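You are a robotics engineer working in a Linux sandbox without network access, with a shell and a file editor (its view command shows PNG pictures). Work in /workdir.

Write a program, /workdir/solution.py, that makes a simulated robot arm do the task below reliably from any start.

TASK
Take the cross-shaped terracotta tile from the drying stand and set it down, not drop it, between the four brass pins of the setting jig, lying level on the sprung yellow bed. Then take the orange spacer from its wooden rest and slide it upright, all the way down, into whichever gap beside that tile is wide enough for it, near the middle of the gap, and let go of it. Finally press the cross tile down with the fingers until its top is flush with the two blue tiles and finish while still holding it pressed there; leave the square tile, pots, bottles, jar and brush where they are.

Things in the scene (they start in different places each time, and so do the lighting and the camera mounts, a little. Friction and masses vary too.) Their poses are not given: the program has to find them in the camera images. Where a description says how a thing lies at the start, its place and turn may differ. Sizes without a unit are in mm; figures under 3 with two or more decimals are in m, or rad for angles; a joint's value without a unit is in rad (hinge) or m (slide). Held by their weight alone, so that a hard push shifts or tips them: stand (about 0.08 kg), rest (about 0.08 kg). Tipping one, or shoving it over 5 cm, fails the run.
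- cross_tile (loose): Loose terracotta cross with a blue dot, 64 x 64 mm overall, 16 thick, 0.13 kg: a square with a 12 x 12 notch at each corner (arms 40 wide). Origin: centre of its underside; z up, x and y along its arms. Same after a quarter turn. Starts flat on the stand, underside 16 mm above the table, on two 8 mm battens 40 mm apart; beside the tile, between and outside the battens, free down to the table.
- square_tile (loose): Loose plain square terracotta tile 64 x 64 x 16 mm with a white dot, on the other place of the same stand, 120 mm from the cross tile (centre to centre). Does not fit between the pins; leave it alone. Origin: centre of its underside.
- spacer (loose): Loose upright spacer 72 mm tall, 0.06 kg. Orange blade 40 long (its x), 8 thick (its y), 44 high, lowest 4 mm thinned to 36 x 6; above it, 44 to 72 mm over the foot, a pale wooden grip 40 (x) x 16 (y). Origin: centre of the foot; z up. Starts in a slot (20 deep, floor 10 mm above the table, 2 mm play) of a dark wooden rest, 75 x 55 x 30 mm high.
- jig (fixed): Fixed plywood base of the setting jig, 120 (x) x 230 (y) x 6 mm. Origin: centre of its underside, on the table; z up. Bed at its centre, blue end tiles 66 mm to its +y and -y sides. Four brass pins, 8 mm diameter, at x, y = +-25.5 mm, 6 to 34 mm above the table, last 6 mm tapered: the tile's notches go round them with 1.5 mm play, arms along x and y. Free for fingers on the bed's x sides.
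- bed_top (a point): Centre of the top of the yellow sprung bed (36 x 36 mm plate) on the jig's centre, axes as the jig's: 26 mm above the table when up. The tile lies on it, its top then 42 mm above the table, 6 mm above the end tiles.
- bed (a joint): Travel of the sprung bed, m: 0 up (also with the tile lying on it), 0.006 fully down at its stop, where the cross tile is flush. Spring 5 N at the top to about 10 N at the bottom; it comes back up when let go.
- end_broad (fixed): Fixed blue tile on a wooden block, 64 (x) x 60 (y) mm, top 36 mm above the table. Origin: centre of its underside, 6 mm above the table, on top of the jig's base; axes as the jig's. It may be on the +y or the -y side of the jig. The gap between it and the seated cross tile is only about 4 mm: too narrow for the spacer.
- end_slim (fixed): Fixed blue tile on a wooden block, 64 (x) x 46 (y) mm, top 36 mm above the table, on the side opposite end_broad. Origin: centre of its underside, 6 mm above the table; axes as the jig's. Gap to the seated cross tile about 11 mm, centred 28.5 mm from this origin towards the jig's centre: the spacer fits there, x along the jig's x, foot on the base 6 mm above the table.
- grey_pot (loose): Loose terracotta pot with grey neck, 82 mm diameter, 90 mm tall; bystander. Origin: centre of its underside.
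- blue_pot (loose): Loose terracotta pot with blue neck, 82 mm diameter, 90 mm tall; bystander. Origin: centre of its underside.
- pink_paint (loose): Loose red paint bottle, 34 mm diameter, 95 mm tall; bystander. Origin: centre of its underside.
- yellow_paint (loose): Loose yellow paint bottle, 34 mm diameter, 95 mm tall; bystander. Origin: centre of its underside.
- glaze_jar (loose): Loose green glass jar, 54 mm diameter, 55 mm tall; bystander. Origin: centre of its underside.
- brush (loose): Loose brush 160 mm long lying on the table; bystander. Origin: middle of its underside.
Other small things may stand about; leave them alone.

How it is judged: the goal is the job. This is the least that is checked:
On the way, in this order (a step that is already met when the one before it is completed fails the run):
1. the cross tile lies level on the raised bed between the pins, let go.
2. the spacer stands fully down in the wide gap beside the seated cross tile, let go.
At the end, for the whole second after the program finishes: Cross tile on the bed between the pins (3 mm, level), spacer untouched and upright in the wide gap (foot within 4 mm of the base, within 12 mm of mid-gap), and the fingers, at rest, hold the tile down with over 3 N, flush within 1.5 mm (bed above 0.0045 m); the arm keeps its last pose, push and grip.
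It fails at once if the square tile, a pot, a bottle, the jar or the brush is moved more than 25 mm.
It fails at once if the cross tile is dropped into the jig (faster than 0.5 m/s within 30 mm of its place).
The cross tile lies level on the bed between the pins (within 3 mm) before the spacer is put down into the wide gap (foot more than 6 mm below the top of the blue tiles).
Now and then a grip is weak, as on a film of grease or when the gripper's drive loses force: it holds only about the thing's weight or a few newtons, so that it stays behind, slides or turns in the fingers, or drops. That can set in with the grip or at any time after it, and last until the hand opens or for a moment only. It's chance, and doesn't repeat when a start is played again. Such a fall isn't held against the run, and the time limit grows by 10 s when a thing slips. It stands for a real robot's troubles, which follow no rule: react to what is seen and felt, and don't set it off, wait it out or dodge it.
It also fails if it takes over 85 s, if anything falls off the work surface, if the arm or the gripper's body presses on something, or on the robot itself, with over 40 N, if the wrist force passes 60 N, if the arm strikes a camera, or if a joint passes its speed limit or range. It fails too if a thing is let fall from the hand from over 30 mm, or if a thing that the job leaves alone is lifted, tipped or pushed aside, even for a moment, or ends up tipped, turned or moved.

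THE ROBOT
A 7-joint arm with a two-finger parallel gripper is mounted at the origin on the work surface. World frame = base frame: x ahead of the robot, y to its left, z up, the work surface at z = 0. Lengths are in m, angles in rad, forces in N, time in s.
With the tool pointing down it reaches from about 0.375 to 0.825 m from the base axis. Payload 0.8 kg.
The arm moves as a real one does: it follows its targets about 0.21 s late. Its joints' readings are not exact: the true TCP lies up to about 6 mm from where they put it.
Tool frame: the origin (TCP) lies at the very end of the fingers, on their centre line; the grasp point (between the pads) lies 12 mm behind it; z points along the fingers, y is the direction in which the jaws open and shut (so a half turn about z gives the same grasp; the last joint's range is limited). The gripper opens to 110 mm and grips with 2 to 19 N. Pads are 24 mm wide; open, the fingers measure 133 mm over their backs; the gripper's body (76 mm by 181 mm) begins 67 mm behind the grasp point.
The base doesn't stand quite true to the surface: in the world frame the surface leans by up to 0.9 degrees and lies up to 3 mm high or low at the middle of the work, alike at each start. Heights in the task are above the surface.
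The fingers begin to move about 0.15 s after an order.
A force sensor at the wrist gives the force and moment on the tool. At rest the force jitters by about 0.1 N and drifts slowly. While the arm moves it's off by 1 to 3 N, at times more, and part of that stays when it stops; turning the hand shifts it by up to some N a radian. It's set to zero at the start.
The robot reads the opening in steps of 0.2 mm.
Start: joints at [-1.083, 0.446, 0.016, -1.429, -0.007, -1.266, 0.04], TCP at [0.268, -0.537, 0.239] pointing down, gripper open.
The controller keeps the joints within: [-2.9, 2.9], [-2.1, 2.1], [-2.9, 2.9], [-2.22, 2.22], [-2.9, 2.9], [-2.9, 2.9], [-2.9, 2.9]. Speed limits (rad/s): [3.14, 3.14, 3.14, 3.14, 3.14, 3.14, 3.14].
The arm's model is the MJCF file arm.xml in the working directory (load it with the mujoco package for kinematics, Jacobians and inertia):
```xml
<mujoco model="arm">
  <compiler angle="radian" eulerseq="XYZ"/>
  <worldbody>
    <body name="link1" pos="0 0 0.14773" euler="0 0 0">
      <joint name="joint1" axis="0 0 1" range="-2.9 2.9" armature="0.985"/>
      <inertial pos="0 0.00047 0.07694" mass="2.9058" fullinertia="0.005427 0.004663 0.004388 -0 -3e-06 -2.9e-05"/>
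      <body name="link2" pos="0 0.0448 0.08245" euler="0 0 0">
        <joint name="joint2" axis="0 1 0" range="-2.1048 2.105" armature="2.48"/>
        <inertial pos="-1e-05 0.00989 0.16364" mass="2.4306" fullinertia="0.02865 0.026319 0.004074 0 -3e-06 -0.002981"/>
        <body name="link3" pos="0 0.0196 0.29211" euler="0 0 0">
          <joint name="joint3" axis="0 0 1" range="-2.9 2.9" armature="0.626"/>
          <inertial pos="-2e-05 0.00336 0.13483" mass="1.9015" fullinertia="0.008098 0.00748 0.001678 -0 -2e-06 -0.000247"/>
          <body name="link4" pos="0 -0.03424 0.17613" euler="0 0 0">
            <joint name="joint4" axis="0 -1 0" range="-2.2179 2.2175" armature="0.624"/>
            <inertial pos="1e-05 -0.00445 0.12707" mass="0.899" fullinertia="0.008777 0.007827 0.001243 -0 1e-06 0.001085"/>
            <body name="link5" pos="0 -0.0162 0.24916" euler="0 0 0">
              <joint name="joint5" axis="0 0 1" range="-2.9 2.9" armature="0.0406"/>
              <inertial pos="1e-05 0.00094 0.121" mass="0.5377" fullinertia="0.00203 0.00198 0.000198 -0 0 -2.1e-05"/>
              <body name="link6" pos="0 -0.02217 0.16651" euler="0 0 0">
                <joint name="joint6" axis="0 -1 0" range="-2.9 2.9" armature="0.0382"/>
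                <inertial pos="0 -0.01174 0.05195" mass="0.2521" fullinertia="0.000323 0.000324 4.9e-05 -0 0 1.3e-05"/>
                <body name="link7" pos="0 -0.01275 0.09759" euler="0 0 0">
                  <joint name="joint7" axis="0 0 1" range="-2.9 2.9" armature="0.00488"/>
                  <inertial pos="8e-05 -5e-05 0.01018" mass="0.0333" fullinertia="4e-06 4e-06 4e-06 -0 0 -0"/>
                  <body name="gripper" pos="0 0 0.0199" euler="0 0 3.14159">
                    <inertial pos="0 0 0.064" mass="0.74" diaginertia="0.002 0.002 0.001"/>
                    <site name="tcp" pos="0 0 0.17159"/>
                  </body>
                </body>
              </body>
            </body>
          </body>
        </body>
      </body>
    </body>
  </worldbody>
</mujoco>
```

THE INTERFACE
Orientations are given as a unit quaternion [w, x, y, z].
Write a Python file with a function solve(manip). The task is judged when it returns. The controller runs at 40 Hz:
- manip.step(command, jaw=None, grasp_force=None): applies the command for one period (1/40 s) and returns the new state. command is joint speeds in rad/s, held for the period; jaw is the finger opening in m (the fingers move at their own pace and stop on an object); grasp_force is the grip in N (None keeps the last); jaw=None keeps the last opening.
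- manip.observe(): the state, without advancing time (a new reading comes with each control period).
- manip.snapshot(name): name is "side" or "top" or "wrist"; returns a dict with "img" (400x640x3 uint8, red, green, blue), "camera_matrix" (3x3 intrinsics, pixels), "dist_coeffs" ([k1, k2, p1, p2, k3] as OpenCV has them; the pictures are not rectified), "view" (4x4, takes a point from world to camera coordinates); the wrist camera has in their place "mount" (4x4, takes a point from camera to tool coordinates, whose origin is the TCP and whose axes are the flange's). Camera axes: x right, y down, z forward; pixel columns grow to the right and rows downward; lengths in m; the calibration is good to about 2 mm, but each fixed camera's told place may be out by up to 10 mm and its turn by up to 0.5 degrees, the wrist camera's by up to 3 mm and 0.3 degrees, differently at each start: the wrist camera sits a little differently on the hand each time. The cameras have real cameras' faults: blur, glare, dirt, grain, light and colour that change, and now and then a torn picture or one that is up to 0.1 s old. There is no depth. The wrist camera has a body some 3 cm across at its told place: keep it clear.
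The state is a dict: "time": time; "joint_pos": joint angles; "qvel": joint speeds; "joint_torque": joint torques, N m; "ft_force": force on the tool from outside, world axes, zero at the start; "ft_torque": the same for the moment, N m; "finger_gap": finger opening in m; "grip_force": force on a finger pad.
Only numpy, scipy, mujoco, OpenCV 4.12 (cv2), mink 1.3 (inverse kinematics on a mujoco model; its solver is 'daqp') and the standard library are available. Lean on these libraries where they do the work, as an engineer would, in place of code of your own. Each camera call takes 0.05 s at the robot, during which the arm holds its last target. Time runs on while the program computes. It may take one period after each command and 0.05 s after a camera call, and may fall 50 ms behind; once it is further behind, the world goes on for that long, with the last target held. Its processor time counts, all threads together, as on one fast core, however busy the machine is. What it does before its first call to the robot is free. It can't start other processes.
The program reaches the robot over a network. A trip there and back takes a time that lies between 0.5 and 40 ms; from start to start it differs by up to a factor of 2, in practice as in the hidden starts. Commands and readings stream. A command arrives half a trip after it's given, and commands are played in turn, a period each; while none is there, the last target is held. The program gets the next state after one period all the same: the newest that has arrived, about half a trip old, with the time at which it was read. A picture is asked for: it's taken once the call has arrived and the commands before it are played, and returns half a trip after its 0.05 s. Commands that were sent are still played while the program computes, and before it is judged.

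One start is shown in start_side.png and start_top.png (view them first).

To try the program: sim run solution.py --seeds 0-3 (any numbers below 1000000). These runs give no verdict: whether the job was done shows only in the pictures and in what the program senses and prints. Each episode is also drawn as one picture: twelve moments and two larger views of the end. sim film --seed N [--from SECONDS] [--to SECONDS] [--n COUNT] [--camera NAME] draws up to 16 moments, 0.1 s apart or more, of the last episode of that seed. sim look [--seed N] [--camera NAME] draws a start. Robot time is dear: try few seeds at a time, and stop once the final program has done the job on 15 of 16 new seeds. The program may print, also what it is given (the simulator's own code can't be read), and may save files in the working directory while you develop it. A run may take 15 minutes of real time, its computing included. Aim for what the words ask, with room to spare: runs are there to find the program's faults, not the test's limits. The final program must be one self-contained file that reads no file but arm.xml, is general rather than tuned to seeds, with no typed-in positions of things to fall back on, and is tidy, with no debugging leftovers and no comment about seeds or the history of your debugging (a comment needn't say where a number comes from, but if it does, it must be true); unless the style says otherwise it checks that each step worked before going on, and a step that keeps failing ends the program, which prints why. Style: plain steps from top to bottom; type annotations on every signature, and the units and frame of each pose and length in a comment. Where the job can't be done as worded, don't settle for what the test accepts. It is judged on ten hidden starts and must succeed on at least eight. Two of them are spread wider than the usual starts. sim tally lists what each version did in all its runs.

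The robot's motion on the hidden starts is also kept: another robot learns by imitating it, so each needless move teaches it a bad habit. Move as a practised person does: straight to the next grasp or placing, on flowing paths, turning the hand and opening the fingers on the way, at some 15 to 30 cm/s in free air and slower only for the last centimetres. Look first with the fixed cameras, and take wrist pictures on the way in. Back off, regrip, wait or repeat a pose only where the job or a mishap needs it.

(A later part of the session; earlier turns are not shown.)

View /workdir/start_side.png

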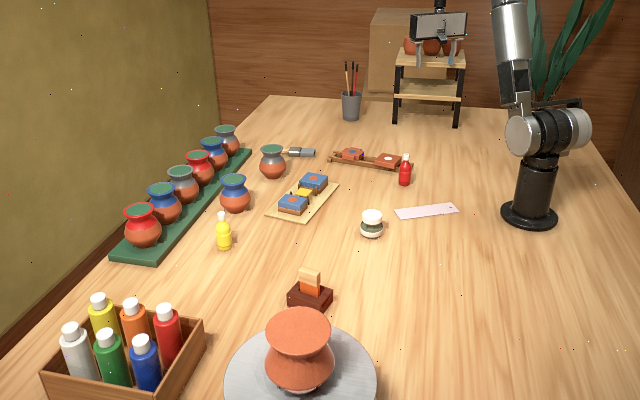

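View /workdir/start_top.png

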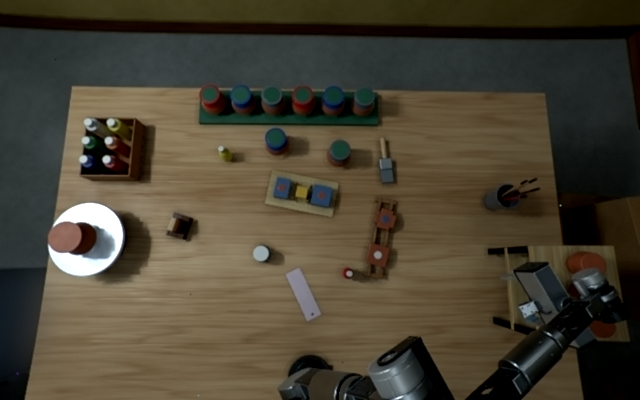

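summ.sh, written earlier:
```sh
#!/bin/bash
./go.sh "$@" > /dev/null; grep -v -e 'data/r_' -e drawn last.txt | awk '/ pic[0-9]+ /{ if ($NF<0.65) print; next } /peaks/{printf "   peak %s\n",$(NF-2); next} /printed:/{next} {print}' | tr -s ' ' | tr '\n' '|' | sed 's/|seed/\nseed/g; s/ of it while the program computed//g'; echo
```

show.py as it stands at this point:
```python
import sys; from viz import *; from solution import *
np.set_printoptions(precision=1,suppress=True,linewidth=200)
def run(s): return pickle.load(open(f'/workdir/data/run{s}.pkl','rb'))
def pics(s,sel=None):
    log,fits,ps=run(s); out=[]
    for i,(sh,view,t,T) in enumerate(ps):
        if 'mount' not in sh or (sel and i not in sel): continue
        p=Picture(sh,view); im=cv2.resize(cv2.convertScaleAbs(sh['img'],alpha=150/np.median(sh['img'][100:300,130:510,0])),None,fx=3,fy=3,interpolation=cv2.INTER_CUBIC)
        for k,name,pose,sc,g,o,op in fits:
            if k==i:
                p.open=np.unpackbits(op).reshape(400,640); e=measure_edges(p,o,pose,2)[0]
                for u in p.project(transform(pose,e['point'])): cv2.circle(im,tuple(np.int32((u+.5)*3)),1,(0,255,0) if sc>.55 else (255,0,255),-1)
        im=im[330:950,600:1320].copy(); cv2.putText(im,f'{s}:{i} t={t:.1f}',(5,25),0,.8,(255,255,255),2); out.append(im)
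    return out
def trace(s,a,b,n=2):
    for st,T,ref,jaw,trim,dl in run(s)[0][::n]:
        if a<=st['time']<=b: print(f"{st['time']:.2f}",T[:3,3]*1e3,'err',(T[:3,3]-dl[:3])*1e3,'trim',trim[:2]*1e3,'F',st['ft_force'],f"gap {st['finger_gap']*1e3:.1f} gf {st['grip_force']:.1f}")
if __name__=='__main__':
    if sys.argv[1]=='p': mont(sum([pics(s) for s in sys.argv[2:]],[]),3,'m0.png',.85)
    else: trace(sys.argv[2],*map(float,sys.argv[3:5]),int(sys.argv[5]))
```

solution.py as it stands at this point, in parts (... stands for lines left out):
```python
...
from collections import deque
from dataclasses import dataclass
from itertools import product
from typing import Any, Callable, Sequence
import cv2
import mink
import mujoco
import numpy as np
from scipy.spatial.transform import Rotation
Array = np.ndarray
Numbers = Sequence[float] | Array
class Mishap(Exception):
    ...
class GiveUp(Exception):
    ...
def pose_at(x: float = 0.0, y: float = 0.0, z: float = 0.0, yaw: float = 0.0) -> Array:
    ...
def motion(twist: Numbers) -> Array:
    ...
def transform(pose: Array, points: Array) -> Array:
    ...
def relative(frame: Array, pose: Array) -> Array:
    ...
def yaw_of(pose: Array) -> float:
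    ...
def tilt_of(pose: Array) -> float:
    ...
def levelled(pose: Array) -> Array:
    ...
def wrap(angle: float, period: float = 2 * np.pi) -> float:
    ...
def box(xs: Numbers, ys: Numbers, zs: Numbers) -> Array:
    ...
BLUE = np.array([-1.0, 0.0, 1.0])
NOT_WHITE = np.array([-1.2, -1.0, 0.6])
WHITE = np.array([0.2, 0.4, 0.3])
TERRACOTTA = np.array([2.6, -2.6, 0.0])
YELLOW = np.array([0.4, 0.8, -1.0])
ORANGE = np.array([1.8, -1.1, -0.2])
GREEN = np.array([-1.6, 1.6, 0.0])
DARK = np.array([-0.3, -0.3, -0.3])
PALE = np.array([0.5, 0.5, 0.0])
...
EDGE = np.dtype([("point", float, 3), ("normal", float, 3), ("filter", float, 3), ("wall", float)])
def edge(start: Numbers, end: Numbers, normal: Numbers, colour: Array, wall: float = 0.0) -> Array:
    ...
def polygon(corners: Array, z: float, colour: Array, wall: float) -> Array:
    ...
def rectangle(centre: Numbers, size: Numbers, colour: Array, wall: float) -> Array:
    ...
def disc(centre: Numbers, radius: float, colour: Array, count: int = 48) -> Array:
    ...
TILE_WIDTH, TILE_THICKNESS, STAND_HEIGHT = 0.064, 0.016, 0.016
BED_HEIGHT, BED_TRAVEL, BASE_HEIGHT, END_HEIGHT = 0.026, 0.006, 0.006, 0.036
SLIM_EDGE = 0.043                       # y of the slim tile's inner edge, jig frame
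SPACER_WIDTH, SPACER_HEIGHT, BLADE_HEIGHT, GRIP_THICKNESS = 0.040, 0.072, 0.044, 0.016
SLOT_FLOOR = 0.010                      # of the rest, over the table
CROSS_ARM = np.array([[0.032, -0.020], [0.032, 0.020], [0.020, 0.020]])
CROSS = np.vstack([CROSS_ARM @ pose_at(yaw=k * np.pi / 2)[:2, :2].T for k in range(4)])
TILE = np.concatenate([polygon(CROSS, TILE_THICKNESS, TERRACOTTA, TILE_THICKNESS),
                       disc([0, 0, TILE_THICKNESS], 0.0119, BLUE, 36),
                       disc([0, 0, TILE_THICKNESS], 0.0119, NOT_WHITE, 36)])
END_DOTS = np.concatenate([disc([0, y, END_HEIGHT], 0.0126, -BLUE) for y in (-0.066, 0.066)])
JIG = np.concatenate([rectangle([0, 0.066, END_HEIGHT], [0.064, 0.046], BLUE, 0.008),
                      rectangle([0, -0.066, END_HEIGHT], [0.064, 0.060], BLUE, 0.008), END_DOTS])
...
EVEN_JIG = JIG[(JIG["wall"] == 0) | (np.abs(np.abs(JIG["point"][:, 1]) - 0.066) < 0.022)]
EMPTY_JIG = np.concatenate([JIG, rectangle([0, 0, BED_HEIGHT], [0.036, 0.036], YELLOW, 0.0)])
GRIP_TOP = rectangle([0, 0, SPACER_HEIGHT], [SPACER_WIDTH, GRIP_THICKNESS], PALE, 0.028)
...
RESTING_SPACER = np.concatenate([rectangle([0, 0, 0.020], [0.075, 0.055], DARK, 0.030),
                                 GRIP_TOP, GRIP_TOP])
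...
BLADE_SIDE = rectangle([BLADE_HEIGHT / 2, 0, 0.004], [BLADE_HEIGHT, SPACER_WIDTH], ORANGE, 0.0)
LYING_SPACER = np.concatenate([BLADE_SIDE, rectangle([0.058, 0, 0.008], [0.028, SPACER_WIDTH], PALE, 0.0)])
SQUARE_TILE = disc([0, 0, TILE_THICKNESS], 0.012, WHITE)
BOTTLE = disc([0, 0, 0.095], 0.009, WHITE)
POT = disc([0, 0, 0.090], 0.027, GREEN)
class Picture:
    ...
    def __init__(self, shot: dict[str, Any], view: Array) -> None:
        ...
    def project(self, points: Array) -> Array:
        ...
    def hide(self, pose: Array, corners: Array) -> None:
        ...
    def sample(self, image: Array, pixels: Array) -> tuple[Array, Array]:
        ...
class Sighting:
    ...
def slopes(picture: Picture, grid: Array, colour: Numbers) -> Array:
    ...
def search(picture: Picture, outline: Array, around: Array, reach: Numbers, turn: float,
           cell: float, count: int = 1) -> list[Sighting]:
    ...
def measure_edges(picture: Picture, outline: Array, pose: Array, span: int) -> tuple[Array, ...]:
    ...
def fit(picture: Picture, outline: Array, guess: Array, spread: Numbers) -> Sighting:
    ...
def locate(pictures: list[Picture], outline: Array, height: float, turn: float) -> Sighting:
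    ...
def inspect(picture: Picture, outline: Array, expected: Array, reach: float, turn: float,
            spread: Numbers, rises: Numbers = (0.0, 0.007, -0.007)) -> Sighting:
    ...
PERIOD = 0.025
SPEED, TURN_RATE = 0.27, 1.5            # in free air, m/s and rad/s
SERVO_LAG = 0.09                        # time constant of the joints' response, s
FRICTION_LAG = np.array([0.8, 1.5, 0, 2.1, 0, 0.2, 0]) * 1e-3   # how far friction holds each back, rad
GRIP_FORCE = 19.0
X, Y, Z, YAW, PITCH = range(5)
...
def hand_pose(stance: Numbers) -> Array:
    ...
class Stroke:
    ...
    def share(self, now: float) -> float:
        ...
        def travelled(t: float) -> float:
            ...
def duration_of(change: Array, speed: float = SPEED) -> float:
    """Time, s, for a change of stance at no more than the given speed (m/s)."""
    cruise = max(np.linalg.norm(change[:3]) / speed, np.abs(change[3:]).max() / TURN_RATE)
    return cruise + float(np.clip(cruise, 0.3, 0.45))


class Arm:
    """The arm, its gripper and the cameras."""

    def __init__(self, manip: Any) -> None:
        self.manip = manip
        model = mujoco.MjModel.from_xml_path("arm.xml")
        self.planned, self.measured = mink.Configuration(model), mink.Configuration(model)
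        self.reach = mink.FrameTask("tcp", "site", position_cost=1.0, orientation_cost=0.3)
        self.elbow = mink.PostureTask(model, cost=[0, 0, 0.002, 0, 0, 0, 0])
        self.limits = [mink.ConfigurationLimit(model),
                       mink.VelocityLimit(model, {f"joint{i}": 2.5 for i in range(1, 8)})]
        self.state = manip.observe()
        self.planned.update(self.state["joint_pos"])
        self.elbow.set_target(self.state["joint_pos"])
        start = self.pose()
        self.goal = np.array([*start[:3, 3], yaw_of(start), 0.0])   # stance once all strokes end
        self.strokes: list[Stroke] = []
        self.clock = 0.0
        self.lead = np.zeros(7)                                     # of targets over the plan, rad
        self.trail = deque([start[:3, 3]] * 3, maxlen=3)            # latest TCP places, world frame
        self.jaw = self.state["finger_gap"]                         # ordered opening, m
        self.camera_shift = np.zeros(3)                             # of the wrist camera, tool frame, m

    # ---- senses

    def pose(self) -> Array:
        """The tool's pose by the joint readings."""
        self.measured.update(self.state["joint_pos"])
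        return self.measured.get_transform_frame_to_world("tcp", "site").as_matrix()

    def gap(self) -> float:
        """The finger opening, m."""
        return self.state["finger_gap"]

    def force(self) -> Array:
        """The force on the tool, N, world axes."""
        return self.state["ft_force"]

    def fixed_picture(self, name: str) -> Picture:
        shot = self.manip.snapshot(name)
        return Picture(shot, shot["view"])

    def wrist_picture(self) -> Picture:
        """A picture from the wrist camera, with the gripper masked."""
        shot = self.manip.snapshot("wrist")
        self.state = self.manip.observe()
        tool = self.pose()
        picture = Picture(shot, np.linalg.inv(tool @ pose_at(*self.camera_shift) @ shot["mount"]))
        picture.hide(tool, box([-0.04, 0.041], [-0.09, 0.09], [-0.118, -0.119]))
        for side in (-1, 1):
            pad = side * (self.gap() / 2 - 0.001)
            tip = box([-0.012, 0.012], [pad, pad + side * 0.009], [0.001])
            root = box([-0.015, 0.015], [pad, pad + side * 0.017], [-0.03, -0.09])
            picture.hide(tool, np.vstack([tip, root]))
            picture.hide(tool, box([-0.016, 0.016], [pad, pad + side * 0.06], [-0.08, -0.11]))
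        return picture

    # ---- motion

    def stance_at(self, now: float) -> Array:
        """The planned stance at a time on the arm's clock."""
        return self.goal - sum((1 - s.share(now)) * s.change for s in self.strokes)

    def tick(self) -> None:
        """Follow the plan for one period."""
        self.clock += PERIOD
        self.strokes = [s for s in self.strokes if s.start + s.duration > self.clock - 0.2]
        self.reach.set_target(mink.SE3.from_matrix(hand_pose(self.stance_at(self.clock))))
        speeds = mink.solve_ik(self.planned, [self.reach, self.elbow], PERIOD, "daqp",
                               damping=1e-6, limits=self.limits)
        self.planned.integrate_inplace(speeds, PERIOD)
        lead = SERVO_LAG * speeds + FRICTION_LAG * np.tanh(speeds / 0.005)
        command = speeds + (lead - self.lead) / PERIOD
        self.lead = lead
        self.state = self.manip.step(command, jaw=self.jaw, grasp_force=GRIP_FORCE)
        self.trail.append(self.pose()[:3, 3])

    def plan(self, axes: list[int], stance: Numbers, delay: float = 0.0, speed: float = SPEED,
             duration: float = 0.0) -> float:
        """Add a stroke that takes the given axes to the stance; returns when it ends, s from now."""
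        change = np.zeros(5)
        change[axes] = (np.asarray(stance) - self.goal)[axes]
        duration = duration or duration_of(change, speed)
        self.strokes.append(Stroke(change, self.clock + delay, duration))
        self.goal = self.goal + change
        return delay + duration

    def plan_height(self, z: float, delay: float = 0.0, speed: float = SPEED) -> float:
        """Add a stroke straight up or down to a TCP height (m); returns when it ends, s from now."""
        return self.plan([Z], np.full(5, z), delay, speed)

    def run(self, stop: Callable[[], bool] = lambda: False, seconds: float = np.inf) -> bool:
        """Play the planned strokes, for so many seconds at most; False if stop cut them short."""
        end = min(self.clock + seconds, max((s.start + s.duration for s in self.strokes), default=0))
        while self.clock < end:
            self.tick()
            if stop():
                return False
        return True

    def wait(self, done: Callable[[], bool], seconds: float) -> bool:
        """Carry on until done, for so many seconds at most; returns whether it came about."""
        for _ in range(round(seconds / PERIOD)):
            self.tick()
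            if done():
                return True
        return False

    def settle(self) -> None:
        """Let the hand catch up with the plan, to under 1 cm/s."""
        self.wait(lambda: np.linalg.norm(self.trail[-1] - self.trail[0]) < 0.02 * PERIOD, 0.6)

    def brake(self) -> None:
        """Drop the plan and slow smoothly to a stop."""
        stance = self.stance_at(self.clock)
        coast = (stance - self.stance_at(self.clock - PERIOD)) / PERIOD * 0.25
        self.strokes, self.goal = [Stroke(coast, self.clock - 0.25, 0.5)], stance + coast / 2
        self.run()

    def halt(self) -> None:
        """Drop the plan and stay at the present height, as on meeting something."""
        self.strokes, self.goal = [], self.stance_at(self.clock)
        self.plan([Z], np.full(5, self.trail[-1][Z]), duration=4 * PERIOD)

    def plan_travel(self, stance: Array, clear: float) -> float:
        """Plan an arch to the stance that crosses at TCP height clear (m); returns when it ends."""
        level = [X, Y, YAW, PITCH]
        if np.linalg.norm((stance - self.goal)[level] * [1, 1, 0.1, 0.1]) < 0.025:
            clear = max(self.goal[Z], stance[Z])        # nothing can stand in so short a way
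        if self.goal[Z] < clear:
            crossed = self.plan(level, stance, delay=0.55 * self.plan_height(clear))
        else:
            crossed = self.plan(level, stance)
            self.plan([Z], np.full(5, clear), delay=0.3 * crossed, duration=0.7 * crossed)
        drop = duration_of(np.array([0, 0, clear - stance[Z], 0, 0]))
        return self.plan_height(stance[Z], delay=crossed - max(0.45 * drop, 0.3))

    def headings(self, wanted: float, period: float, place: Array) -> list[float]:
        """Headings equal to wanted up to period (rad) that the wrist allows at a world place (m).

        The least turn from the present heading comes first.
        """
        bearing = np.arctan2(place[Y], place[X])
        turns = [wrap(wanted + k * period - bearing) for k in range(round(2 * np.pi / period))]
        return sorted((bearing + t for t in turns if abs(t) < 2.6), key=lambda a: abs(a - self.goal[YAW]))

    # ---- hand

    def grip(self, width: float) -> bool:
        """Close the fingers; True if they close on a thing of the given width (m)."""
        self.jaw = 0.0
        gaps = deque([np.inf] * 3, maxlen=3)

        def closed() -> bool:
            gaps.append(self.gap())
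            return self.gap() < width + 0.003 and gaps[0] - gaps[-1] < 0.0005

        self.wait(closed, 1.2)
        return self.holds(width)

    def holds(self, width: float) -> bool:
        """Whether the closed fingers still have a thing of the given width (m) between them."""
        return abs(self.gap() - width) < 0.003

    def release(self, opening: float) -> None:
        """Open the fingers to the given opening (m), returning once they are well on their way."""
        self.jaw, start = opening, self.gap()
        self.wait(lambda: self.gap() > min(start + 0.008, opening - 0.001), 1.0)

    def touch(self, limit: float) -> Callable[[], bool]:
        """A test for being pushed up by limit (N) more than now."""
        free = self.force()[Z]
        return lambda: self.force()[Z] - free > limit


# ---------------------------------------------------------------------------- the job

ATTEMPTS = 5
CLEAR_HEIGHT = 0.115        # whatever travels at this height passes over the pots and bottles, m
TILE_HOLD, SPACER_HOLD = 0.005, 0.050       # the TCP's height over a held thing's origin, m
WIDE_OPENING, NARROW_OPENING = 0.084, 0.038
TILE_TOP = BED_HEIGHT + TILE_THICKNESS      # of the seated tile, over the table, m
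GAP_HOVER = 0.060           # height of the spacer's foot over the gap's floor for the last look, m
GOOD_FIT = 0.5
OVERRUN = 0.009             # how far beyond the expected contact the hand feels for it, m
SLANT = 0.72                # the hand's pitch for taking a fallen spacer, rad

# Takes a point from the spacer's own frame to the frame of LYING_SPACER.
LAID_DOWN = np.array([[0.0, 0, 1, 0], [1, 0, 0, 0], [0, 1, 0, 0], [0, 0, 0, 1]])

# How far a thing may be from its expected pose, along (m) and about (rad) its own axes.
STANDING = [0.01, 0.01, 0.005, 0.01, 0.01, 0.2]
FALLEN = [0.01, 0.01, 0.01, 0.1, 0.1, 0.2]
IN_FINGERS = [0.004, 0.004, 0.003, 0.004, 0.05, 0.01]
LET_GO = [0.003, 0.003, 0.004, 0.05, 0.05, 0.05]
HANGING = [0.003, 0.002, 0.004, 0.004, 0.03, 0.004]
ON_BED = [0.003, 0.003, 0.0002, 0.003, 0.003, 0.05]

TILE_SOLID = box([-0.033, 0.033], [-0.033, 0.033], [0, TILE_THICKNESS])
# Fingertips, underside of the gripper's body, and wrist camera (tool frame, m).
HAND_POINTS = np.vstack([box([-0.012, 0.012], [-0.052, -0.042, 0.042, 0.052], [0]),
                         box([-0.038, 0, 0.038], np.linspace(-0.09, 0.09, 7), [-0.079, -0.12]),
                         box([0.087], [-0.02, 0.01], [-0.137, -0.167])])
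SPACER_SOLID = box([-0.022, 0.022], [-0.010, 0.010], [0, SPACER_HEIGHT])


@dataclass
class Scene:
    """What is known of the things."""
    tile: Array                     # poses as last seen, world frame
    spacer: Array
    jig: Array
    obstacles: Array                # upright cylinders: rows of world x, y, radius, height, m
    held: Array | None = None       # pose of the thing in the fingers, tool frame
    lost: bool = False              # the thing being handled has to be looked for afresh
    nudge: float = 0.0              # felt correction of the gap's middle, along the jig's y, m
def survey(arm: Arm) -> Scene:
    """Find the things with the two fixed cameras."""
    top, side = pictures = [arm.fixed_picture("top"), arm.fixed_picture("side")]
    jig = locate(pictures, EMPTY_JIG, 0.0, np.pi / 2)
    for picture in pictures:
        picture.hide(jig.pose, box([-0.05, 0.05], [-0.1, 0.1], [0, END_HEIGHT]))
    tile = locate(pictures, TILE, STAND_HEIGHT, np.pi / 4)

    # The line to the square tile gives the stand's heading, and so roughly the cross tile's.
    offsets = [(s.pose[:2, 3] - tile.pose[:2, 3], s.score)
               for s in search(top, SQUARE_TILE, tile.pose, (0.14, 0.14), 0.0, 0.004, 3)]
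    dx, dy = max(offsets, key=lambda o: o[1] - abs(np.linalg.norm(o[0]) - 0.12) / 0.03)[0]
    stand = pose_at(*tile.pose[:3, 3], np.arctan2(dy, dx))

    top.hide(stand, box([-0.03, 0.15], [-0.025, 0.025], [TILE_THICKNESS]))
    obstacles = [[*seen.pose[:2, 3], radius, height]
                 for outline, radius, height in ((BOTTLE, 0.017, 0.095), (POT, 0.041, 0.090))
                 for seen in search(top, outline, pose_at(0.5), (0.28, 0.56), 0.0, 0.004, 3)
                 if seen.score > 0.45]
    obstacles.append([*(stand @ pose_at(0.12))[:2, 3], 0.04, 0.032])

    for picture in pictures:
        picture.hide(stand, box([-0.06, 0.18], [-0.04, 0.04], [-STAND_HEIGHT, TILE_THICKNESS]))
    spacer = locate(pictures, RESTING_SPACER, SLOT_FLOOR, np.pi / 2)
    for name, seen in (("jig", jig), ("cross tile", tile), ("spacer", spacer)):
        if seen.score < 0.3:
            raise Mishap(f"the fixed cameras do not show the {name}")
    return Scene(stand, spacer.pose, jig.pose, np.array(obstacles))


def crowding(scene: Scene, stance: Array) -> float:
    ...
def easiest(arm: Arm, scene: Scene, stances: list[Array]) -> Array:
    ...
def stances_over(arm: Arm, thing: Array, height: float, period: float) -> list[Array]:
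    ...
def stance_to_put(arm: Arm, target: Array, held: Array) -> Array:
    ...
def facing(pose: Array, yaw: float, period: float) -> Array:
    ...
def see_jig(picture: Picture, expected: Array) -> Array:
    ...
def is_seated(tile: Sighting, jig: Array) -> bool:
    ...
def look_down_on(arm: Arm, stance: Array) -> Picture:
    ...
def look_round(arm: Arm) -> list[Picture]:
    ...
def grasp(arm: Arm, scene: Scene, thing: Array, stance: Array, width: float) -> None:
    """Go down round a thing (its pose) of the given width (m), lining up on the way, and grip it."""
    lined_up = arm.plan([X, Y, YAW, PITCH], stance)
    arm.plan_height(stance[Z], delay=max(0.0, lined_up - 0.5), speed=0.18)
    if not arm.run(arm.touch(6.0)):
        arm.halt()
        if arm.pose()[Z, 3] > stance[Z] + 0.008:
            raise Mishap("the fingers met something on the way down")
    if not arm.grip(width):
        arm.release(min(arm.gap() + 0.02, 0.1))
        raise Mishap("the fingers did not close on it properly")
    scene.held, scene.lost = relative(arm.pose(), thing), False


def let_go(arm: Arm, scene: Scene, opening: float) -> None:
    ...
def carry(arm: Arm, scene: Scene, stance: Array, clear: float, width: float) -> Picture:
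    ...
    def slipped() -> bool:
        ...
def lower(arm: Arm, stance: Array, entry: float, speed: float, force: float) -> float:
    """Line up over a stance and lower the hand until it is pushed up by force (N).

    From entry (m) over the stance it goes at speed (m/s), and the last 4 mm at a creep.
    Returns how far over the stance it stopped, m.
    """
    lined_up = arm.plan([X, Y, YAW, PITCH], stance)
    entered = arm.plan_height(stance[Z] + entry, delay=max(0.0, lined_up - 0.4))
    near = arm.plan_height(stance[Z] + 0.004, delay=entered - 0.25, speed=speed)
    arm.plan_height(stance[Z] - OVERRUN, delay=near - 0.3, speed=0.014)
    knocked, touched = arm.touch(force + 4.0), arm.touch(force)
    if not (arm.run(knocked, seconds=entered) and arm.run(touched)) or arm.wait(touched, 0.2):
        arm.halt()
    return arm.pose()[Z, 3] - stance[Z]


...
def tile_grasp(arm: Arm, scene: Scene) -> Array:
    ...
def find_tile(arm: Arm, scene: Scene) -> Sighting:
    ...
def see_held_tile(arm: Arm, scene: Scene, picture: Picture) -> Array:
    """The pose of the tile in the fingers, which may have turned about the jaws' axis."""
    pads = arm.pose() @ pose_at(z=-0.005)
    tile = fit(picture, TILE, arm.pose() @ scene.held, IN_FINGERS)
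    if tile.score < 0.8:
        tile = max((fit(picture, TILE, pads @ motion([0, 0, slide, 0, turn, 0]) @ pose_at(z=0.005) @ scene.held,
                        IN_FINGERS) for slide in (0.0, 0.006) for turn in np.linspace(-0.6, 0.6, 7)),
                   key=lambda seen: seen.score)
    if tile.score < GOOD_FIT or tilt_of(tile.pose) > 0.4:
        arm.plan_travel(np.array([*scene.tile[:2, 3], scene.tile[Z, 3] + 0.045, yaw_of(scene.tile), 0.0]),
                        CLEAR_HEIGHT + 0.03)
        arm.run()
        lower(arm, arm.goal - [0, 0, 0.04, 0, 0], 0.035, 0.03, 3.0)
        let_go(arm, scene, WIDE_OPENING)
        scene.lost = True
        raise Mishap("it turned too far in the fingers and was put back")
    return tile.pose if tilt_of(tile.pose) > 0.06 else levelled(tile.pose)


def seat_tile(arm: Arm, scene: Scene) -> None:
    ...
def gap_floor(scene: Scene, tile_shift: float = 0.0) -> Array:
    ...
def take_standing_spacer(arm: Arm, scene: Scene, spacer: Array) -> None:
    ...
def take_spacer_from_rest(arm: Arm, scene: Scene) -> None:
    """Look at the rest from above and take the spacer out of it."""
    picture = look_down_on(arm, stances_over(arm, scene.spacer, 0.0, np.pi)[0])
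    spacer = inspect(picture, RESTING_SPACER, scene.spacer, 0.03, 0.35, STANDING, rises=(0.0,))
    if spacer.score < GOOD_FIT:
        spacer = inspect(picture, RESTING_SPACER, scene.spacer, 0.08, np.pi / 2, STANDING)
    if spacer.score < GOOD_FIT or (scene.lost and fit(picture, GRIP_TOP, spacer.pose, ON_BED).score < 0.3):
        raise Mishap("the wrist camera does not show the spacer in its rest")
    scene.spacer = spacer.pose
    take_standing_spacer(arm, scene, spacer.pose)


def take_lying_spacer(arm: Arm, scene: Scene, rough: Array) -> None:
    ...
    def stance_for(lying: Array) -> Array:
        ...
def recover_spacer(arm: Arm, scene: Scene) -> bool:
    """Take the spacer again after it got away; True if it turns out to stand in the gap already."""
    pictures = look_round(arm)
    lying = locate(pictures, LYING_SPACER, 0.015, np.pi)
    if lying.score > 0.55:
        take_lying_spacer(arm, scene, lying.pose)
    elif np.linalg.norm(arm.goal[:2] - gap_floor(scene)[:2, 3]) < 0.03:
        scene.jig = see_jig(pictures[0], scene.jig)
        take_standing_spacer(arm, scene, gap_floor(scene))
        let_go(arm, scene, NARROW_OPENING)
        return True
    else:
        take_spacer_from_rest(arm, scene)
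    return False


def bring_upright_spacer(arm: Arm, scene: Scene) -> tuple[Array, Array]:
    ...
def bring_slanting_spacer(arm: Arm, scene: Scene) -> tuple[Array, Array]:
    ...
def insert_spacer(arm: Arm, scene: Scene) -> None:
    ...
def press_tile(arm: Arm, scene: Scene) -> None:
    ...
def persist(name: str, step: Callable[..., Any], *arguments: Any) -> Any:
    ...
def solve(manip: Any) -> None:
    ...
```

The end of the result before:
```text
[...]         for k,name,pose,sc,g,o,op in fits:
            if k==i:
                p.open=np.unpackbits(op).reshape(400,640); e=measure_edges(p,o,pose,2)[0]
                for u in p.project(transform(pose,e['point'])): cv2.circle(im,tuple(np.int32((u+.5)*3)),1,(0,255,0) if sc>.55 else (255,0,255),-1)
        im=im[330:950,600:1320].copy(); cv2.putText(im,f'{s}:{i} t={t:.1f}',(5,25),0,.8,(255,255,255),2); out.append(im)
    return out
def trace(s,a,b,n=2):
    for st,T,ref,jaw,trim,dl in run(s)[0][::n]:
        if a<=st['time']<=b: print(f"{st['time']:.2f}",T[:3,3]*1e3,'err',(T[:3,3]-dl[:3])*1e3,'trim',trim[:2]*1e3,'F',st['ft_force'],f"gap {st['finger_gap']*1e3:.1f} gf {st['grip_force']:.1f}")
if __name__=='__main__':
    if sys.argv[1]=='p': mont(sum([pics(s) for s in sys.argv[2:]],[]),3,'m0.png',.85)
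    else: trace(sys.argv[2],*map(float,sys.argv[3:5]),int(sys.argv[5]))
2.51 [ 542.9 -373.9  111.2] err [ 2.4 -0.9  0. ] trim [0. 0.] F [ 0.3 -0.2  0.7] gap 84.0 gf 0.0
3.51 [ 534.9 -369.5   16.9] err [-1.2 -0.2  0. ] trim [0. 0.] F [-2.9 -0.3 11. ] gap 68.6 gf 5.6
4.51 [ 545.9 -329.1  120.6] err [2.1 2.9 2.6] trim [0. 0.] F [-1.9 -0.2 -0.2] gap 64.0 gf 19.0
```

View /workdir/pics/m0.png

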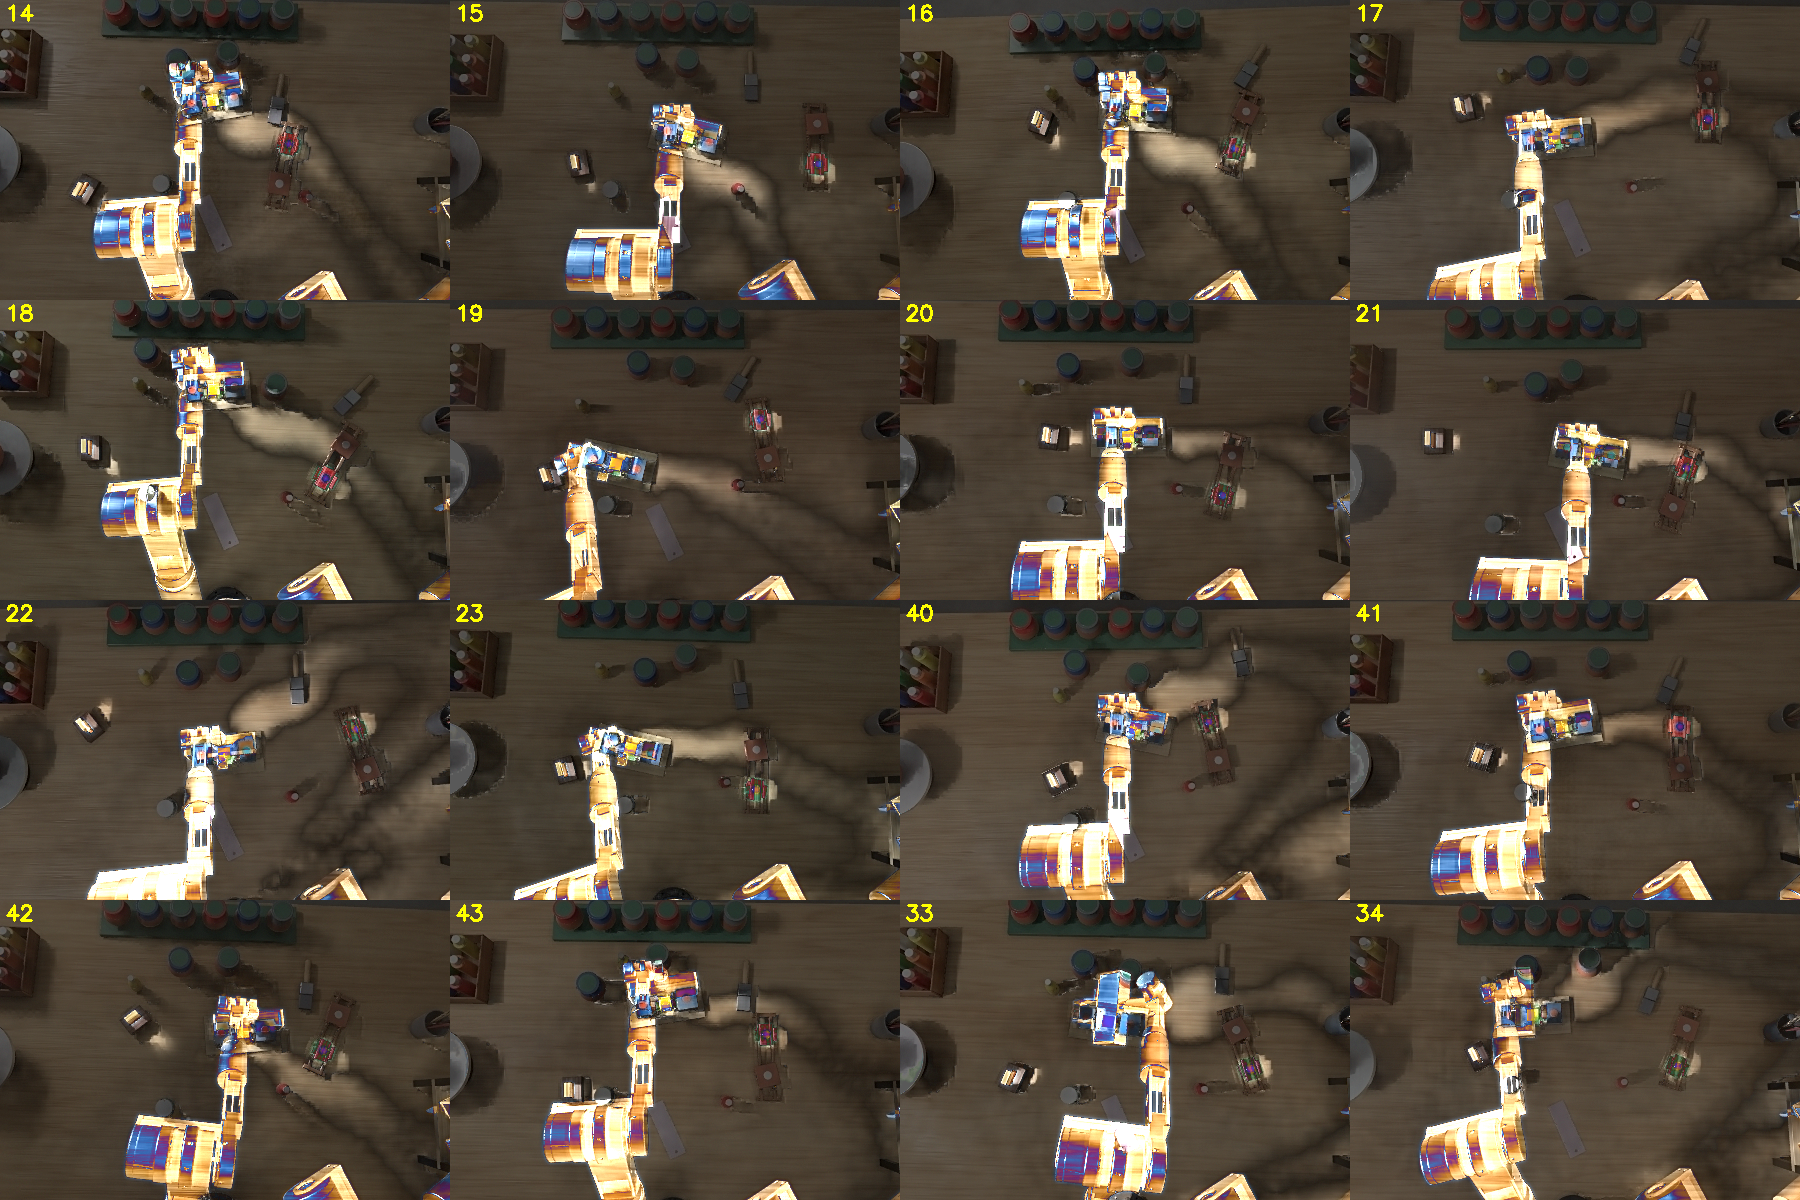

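```bash
cd /workdir && sed -n 282,290p all.txt; python show.py t 9 2.6 4.4 2; cat > gr.py <<'P'
import sys; from show import *
for s in sys.argv[1:]:
    log,fits,ps=run(s)
    k=next(i for i,l in enumerate(log) if l[3]==0)
    k2=next(i for i,l in enumerate(log) if l[0]['grip_force']>10)
    f=[x for x in fits if x[1]=='TILE'][0]
    F=np.array([l[0]['ft_force'] for l in log[k-10:k2+2]])-log[k-14][0]['ft_force']
    ht=[x for x in fits if x[1]=='TILE' and x[0]==3]
    h=relative(ps[3][3],ht[-1][2])[:3,3]*1e3 if ht else 0
    T=log[k2][1]
    print(s,'tile z %.1f tcp z %.1f min %.1f'%(f[2][2,3]*1e3,T[2,3]*1e3,min(l[1][2,3] for l in log[k-10:k2+2])*1e3),'maxFz %.1f Fxy %.1f'%(F[:,2].max(),np.hypot(F[:,0],F[:,1]).max()),'held',h,'jaw dir %.0f'%np.degrees(np.arctan2(T[1,1],T[0,1])), 'sc %.2f'%f[3])
P
python gr.py $(seq 0 23) $(seq 30 38) 40 41 42 43
```

```text
seed 9: ran (18.99 s, 0.34 s of it while the program computed)
  peaks (forces smoothed over 0.04 s; joint_speed as a share of its limit): {'wrist_N': 19.56, 'joint_speed': 0.35}
  printed:
      t=2.1 pic2 TILE [ 503.4 -363.    14.4] yaw 13.8 tilt 0.1 score 0.98
      on bed [   8.2 -296.6   14.4] False
      t=5.9 pic3 TILE [470.3 -71.3  60.4] yaw -85.4 tilt 0.2 score 0.95
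      t=5.9 pic3 JIG [463.4 -69.4   4.7] yaw 2.3 tilt 0.3 score 0.66
      t=5.9 pic3 JIG [463.4 -68.7   3.5] yaw -177.7 tilt 0.8 score 0.86
      short -1.8 [-0.8 -0.3  2.8]
2.62 [ 504.2 -363.    89.1] err [ 0.8  0.1 -2.6] trim [0. 0.] F [-0.  -0.4  0.6] gap 84.0 gf 0.0
2.67 [ 503.8 -362.7   79.8] err [ 0.3  0.4 -3.5] trim [0. 0.] F [ 0.2 -0.2  0.7] gap 84.0 gf 0.0
2.72 [ 503.5 -362.5   70.5] err [ 0.   0.5 -4. ] trim [0. 0.] F [0.  0.2 0.3] gap 84.0 gf 0.0
2.77 [ 503.3 -362.4   61.2] err [-0.1  0.6 -4.3] trim [0. 0.] F [-0.  -0.1 -0.7] gap 84.0 gf 0.0
2.82 [ 503.2 -362.3   52.1] err [-0.3  0.7 -4.4] trim [0. 0.] F [ 0.3 -0.1  0.2] gap 84.0 gf 0.0
2.87 [ 503.  -362.2   43.4] err [-0.5  0.8 -4.3] trim [0. 0.] F [0.3 0.3 0. ] gap 84.0 gf 0.0
2.92 [ 502.8 -362.1   35.6] err [-0.7  0.9 -4.2] trim [0. 0.] F [ 0.2  0.9 -0.4] gap 84.0 gf 0.0
2.97 [ 502.5 -362.    29. ] err [-1.   1.1 -4. ] trim [0. 0.] F [ 0.1 -0.4 -0.6] gap 84.0 gf 0.0
3.02 [ 502.2 -361.9   23.8] err [-1.2  1.2 -3.7] trim [0. 0.] F [-0.2 -0.2 -0.8] gap 84.0 gf 0.0
3.07 [ 502.  -361.9   20.3] err [-1.4  1.2 -3.3] trim [0. 0.] F [-0.5 -0.9 -0.9] gap 84.0 gf 0.0
3.12 [ 502.  -361.9   18.4] err [-1.4  1.1 -2.7] trim [0. 0.] F [-0.8  0.5  3.7] gap 84.0 gf 2.5
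3.17 [ 502.2 -362.    18.1] err [-1.2  1.  -1.7] trim [0. 0.] F [-1.7  1.3  3.6] gap 84.0 gf 2.2
3.22 [ 502.3 -362.1   18.1] err [-1.2  1.  -1.3] trim [0. 0.] F [-1.6  1.6  3.5] gap 84.0 gf 2.1
3.27 [ 502.3 -362.2   18.1] err [-1.1  0.9 -1.3] trim [0. 0.] F [-1.5  1.4  3.4] gap 84.0 gf 2.0
3.32 [ 502.6 -362.1   18.1] err [-0.8  0.9 -1.3] trim [0. 0.] F [0.6 2.2 2.7] gap 82.9 gf 1.6
3.37 [ 503.1 -362.5   18.1] err [-0.4  0.5 -1.3] trim [0. 0.] F [1.5 0.3 2.3] gap 78.3 gf 1.2
3.42 [ 503.2 -362.5   18.1] err [-0.3  0.6 -1.2] trim [0. 0.] F [2.4 0.6 1.9] gap 72.0 gf 1.2
3.47 [ 503.  -362.7   18.1] err [-0.4  0.4 -1.2] trim [0. 0.] F [ 1.3 -0.7  1.2] gap 65.1 gf 1.1
3.52 [ 502.8 -362.7   18.1] err [-0.6  0.3 -1.2] trim [0. 0.] F [ 0.1 -0.3  3.2] gap 64.0 gf 20.4
3.57 [ 502.8 -362.7   18.1] err [-0.7  0.3 -1.2] trim [0. 0.] F [ 0.5 -0.2  2.8] gap 64.0 gf 20.4
3.62 [ 502.7 -362.7   18.1] err [-0.7  0.3 -1.2] trim [0. 0.] F [ 0.5 -0.3  2.7] gap 64.0 gf 20.3
3.67 [ 502.6 -362.7   18.2] err [-0.8  0.4 -1.2] trim [0. 0.] F [ 0.6 -0.8  0.1] gap 64.0 gf 19.8
3.72 [ 502.1 -362.4   18.7] err [-1.3  0.6 -0.9] trim [0. 0.] F [-0.1 -0.8 -2.6] gap 64.0 gf 19.0
3.77 [ 501.5 -362.1   20.6] err [-1.9  1.  -0.4] trim [0. 0.] F [-0.1 -0.7 -3.5] gap 64.0 gf 18.9
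3.82 [ 501.5 -362.1   25.3] err [-1.9  0.9  0.7] trim [0. 0.] F [ 0.1 -0.1 -3.7] gap 64.0 gf 18.9
3.87 [ 502.  -362.6   33.1] err [-1.4  0.5  2.3] trim [0. 0.] F [-0.3 -0.9 -2.2] gap 64.0 gf 18.9
3.92 [ 502.7 -363.1   43.6] err [-0.8 -0.1  4. ] trim [0. 0.] F [-0.4 -1.  -2.5] gap 64.0 gf 18.9
3.97 [ 503.1 -363.5   56. ] err [-0.4 -0.5  5.2] trim [0. 0.] F [ 0.1 -0.5 -3.4] gap 64.0 gf 19.0
4.02 [ 503.3 -363.8   69.5] err [-0.1 -0.8  5.9] trim [0. 0.] F [ 0.   0.7 -2.6] gap 64.0 gf 19.0
4.07 [ 503.6 -364.2   83.3] err [ 0.2 -1.2  6.3] trim [0. 0.] F [ 0.1 -0.1 -2.3] gap 64.0 gf 19.0
4.12 [ 503.9 -364.5   96.1] err [ 0.5 -1.5  6.3] trim [0. 0.] F [-0.6 -0.  -1.7] gap 64.0 gf 19.0
4.17 [ 503.8 -364.2  106.8] err [ 0.4 -2.1  6.1] trim [0. 0.] F [-0.2 -1.   0.6] gap 64.0 gf 19.0
4.22 [ 503.2 -362.   114.8] err [ 0.1 -2.   5.5] trim [0. 0.] F [-0.9 -0.3 -1.4] gap 64.0 gf 19.0
4.27 [ 504.2 -358.2  120.9] err [ 1.5 -2.3  5.7] trim [0. 0.] F [ 0.6 -1.4 -1.2] gap 64.0 gf 19.0
4.32 [ 503.9 -351.   123.9] err [ 1.9 -1.4  5.4] trim [0. 0.] F [ 0.1 -1.4 -0.4] gap 64.0 gf 19.0
4.37 [ 502.5 -340.9  124.2] err [1.4 0.2 4.4] trim [0. 0.] F [-0.1  0.1 -1.7] gap 64.0 gf 19.0
0 tile z 13.6 tcp z 15.6 min 15.5 maxFz 0.3 Fxy 1.2 held [0.4 1.8 0.8] jaw dir -79 sc 1.00
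1 tile z 17.4 tcp z 20.4 min 20.4 maxFz 11.2 Fxy 4.4 held [ 0.4 -1.4  1.3] jaw dir -151 sc 1.00
2 tile z 14.3 tcp z 16.9 min 16.8 maxFz 11.7 Fxy 2.8 held [ 2.2  1.1 -0.2] jaw dir 176 sc 1.00
3 tile z 17.2 tcp z 19.5 min 19.5 maxFz 0.6 Fxy 1.5 held [0.7 0.8 1.1] jaw dir 179 sc 0.98
4 tile z 14.4 tcp z 19.3 min 19.1 maxFz 17.9 Fxy 5.2 held [1.1 0.7 2.8] jaw dir 172 sc 1.00
5 tile z 12.8 tcp z 14.5 min 14.5 maxFz 0.7 Fxy 2.6 held [0.3 1.3 0.2] jaw dir -117 sc 0.99
6 tile z 16.5 tcp z 17.8 min 17.8 maxFz -0.5 Fxy 1.6 held [ 2.5  1.7 -0.4] jaw dir -109 sc 1.00
7 tile z 14.5 tcp z 16.2 min 16.1 maxFz 5.6 Fxy 2.8 held [ 2.3 -0.1 -0.2] jaw dir 170 sc 1.00
8 tile z 15.6 tcp z 17.8 min 17.7 maxFz 10.5 Fxy 5.0 held [ 4.1 -0.3  0.5] jaw dir -163 sc 0.99
9 tile z 14.4 tcp z 18.1 min 18.1 maxFz 4.6 Fxy 2.7 held [3.2 2.  1.2] jaw dir -166 sc 0.98
10 tile z 15.4 tcp z 17.4 min 17.4 maxFz 6.4 Fxy 3.1 held [ 1.8 -1.3  0.8] jaw dir 169 sc 0.98
11 tile z 12.1 tcp z 16.4 min 16.3 maxFz 30.7 Fxy 6.7 held [3.4 1.8 3. ] jaw dir -153 sc 1.00
12 tile z 14.6 tcp z 16.2 min 16.2 maxFz 0.4 Fxy 1.0 held [ 1.   0.5 -1. ] jaw dir -163 sc 0.98
13 tile z 15.1 tcp z 16.9 min 16.9 maxFz 0.1 Fxy 1.6 held [1.2 2.  0.3] jaw dir 173 sc 1.00
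14 tile z 16.7 tcp z 20.3 min 20.3 maxFz 1.4 Fxy 1.7 held [1.1 1.2 2.4] jaw dir 167 sc 1.00
15 tile z 15.8 tcp z 19.2 min 19.2 maxFz 0.8 Fxy 1.8 held [ 1.8 -2.2  1.4] jaw dir 174 sc 0.99
16 tile z 16.0 tcp z 19.3 min 19.3 maxFz 1.4 Fxy 2.0 held [ 2.4 -0.   3.3] jaw dir 169 sc 0.97
17 tile z 17.3 tcp z 20.3 min 20.3 maxFz 0.2 Fxy 1.4 held 0 jaw dir -178 sc 1.00
18 tile z 15.4 tcp z 19.3 min 19.3 maxFz 0.0 Fxy 1.2 held [1.6 1.1 1.8] jaw dir -119 sc 1.00
19 tile z 15.2 tcp z 18.8 min 18.8 maxFz 0.6 Fxy 2.4 held [ 0.7 -0.8  1.8] jaw dir 178 sc 0.98
20 tile z 13.7 tcp z 17.6 min 17.5 maxFz 0.8 Fxy 1.4 held [2.3 0.7 1.3] jaw dir 162 sc 1.00
21 tile z 15.3 tcp z 18.3 min 18.3 maxFz 1.0 Fxy 2.7 held [1.2 0.8 2.1] jaw dir 157 sc 1.00
22 tile z 13.8 tcp z 16.7 min 16.6 maxFz 0.0 Fxy 1.7 held [2.5 1.3 1. ] jaw dir -169 sc 0.98
23 tile z 16.5 tcp z 20.4 min 20.4 maxFz 1.4 Fxy 1.6 held [1.  1.  2.4] jaw dir 168 sc 1.00
30 tile z 17.1 tcp z 20.8 min 20.8 maxFz 1.2 Fxy 2.1 held [0.2 0.7 4.4] jaw dir 172 sc 0.96
31 tile z 17.0 tcp z 20.8 min 20.5 maxFz 1.2 Fxy 2.2 held [1.8 2.8 3.1] jaw dir -177 sc 1.00
32 tile z 16.3 tcp z 20.1 min 20.1 maxFz 0.6 Fxy 1.2 held [0.9 0.4 2.3] jaw dir -116 sc 0.98
33 tile z 15.5 tcp z 19.3 min 19.2 maxFz 0.1 Fxy 2.0 held [1.1 0.7 2.6] jaw dir -166 sc 0.97
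34 tile z 16.7 tcp z 20.5 min 20.4 maxFz -0.1 Fxy 1.8 held [ 1.5 -0.6  2.7] jaw dir 155 sc 0.98
35 tile z 15.0 tcp z 18.8 min 18.8 maxFz 0.9 Fxy 1.9 held 0 jaw dir -106 sc 0.99
36 tile z 17.0 tcp z 20.4 min 20.4 maxFz -0.4 Fxy 1.3 held [1.7 1.7 2.5] jaw dir 176 sc 0.98
37 tile z 15.1 tcp z 18.8 min 18.1 maxFz -0.1 Fxy 1.6 held [0.1 0.1 3.3] jaw dir -117 sc 0.99
38 tile z 16.1 tcp z 20.0 min 19.4 maxFz 0.3 Fxy 1.3 held [0.9 1.2 3.3] jaw dir 177 sc 1.00
40 tile z 17.0 tcp z 21.7 min 21.6 maxFz 0.4 Fxy 1.3 held [ 0.7 -1.4  4.4] jaw dir -177 sc 1.00
41 tile z 22.5 tcp z 27.1 min 27.1 maxFz -0.5 Fxy 1.5 held [0.5 0.5 5.5] jaw dir 173 sc 0.98
42 tile z 17.7 tcp z 21.7 min 21.7 maxFz 1.1 Fxy 1.7 held [ 0.6 -0.6  4. ] jaw dir -108 sc 0.95
43 tile z 18.9 tcp z 23.4 min 23.4 maxFz 0.8 Fxy 1.6 held [0.3 0.4 3.8] jaw dir -179 sc 1.00
```

```bash
cd /workdir && python - <<'P'
import re
t=open('part_task.py').read()
def rep(a,b):
    global t
    assert t.count(a)==1,a
    t=t.replace(a,b)
rep("TILE_HOLD, SPACER_HOLD = 0.005, 0.050","TILE_HOLD, SPACER_HOLD = 0.006, 0.050")
rep('''    if not arm.run(arm.touch(6.0)):
        arm.halt()
        if arm.pose()[Z, 3] > stance[Z] + 0.008:
            raise Mishap("the fingers met something on the way down")
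''','''    if not arm.run(arm.touch(6.0)) or arm.wait(arm.fingers_touch, 0.1):
        arm.halt()
        if arm.pose()[Z, 3] > stance[Z] + 0.008:
            raise Mishap("the fingers met something on the way down")
        # Fingers that closed while resting on the thing's support would drag it along.
        arm.plan_height(arm.goal[Z] + 0.002)
        arm.run()
''')
rep('''    def fixed_picture(self, name: str) -> Picture:
''','''    def fingers_touch(self) -> bool:
        """Whether a finger pad bears on anything."""
        return self.state["grip_force"] > 0.3

    def fixed_picture(self, name: str) -> Picture:
        """A picture from the fixed camera of that name."""
''')
rep("lined_up - 0.4))","lined_up - 0.25))")
rep('''    top, side = pictures = [arm.fixed_picture("top"), arm.fixed_picture("side")]
''','''    top = arm.fixed_picture("top")
    pictures = [top, arm.fixed_picture("side")]
''')
rep("if spacer.score < GOOD_FIT or (scene.lost and","if spacer.score < FAIR_FIT or (scene.lost and")
rep("GOOD_FIT = 0.5\n","GOOD_FIT, FAIR_FIT = 0.5, 0.4               # scores of a Sighting\n")
rep('''    elif np.linalg.norm(arm.goal[:2] - gap_floor(scene)[:2, 3]) < 0.03:
''','''    elif not scene.gap_tried and np.linalg.norm(arm.goal[:2] - gap_floor(scene)[:2, 3]) < 0.03:
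        scene.gap_tried = True
''')
rep('''    nudge: float = 0.0 ''','''    gap_tried: bool = False         # the fingers have felt for the lost spacer in the gap
    nudge: float = 0.0 ''')
rep('''        pads = ''' if False else '''    pads = arm.pose() @ pose_at(z=-0.005)
''','''    pads = arm.pose() @ pose_at(z=-0.005)       # middle of where they grip the tile
''')
open('part_task.py','w').write(t)
P
python - <<'P'
import sys; sys.path.insert(0,'/workdir')
import pickle,numpy as np
for s in list(range(14,24))+[40,41,42,43]:
    log=pickle.load(open(f'/workdir/data/run{s}.pkl','rb'))[0]
    ks=[i for i in range(1,len(log)) if log[i][3]==0 and log[i-1][3]!=0]
    print(s,[round(max(l[0]['grip_force'] for l in log[k-8:k+4]),2) for k in ks])
P
```

```bash
cd /workdir && ./summ.sh 4,9,11; python gr.py 4 9 11; sim tally | tail -2
```

```text
14 [0.0, 0.0, 0.0]
15 [0.0, 0.0, 0.0]
16 [0.0, 0.0, 0.0]
17 [0.0, 0.98, 0.0, 0.0]
18 [0.0, 0.0, 0.0]
19 [0.0, 0.0, 0.0]
20 [0.0, 0.0, 0.0]
21 [0.0, 0.0, 0.0]
22 [0.0, 0.0, 0.0]
23 [0.0, 0.0, 0.0]
40 [0.0, 0.0, 0.0]
41 [0.0, 0.0, 0.0]
42 [0.0, 0.0, 0.0]
43 [0.0, 0.0, 0.0]
```

```text
seed 4: ran (22.5 s, 0.44 s)| peak 17.34,| on bed [ 102.4 -252. 16.7] False| Seating the cross tile: it slipped out of the fingers| on bed [ 96.6 -252.3 17.6] False| short 0.6 [-0.3 0.6 1.9]| on bed [-0.4 0.4 26. ] True| on bed [-0.3 0.4 26. ] True| short -1.1 [-1.3 0.1 7.5]| Done: the tile is held flush and the spacer stands in the wide gap.| end [-4.2 -0.1 16.9] min grip in carry 4.860961139202118
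seed 9: ran (19.29 s, 0.37 s)| peak 20.0,| on bed [ 8.6 -297.6 17.3] False| short 0.1 [-1.1 -0.2 2.9]| on bed [ 0.3 -0.1 26.8] True| on bed [ 0.1 -0.5 26. ] True| short 0.2 [-1.5 0.4 4.3]| Done: the tile is held flush and the spacer stands in the wide gap.| end [-5.5 2.9 19.5] min grip in carry 18.975944817066193
seed 11: ran (21.86 s, 0.47 s)| peak 15.43,| on bed [-136.3 -338.8 14.1] False| short 1.1 [-0.4 0.2 3. ]| on bed [-0.5 -0.3 27.1] True| on bed [-0.4 -0.4 26. ] True| short -7.2 [-1.1 -0.5 10.7]| Inserting the spacer: it was not felt to reach the bottom of the gap| Done: the tile is held flush and the spacer stands in the wide gap.| end [-3. 1.3 14.3] min grip in carry 18.935497999191284|3 run|
4 tile z 16.7 tcp z 22.2 min 22.2 maxFz 0.7 Fxy 1.0 held 0 jaw dir 172 sc 0.99
9 tile z 17.3 tcp z 22.3 min 22.3 maxFz -0.0 Fxy 2.0 held [1.  1.9 4. ] jaw dir -166 sc 0.98
11 tile z 14.1 tcp z 19.7 min 19.7 maxFz 1.0 Fxy 1.9 held [1.  1.5 4.8] jaw dir -153 sc 1.00
version 13, dev.py: 3 runs, on seeds 4,9,11; peak wrist force 20 N, highest fall 0 mm, largest shift of a thing to be left alone 0 mm
The program as it stands hasn't run.
```

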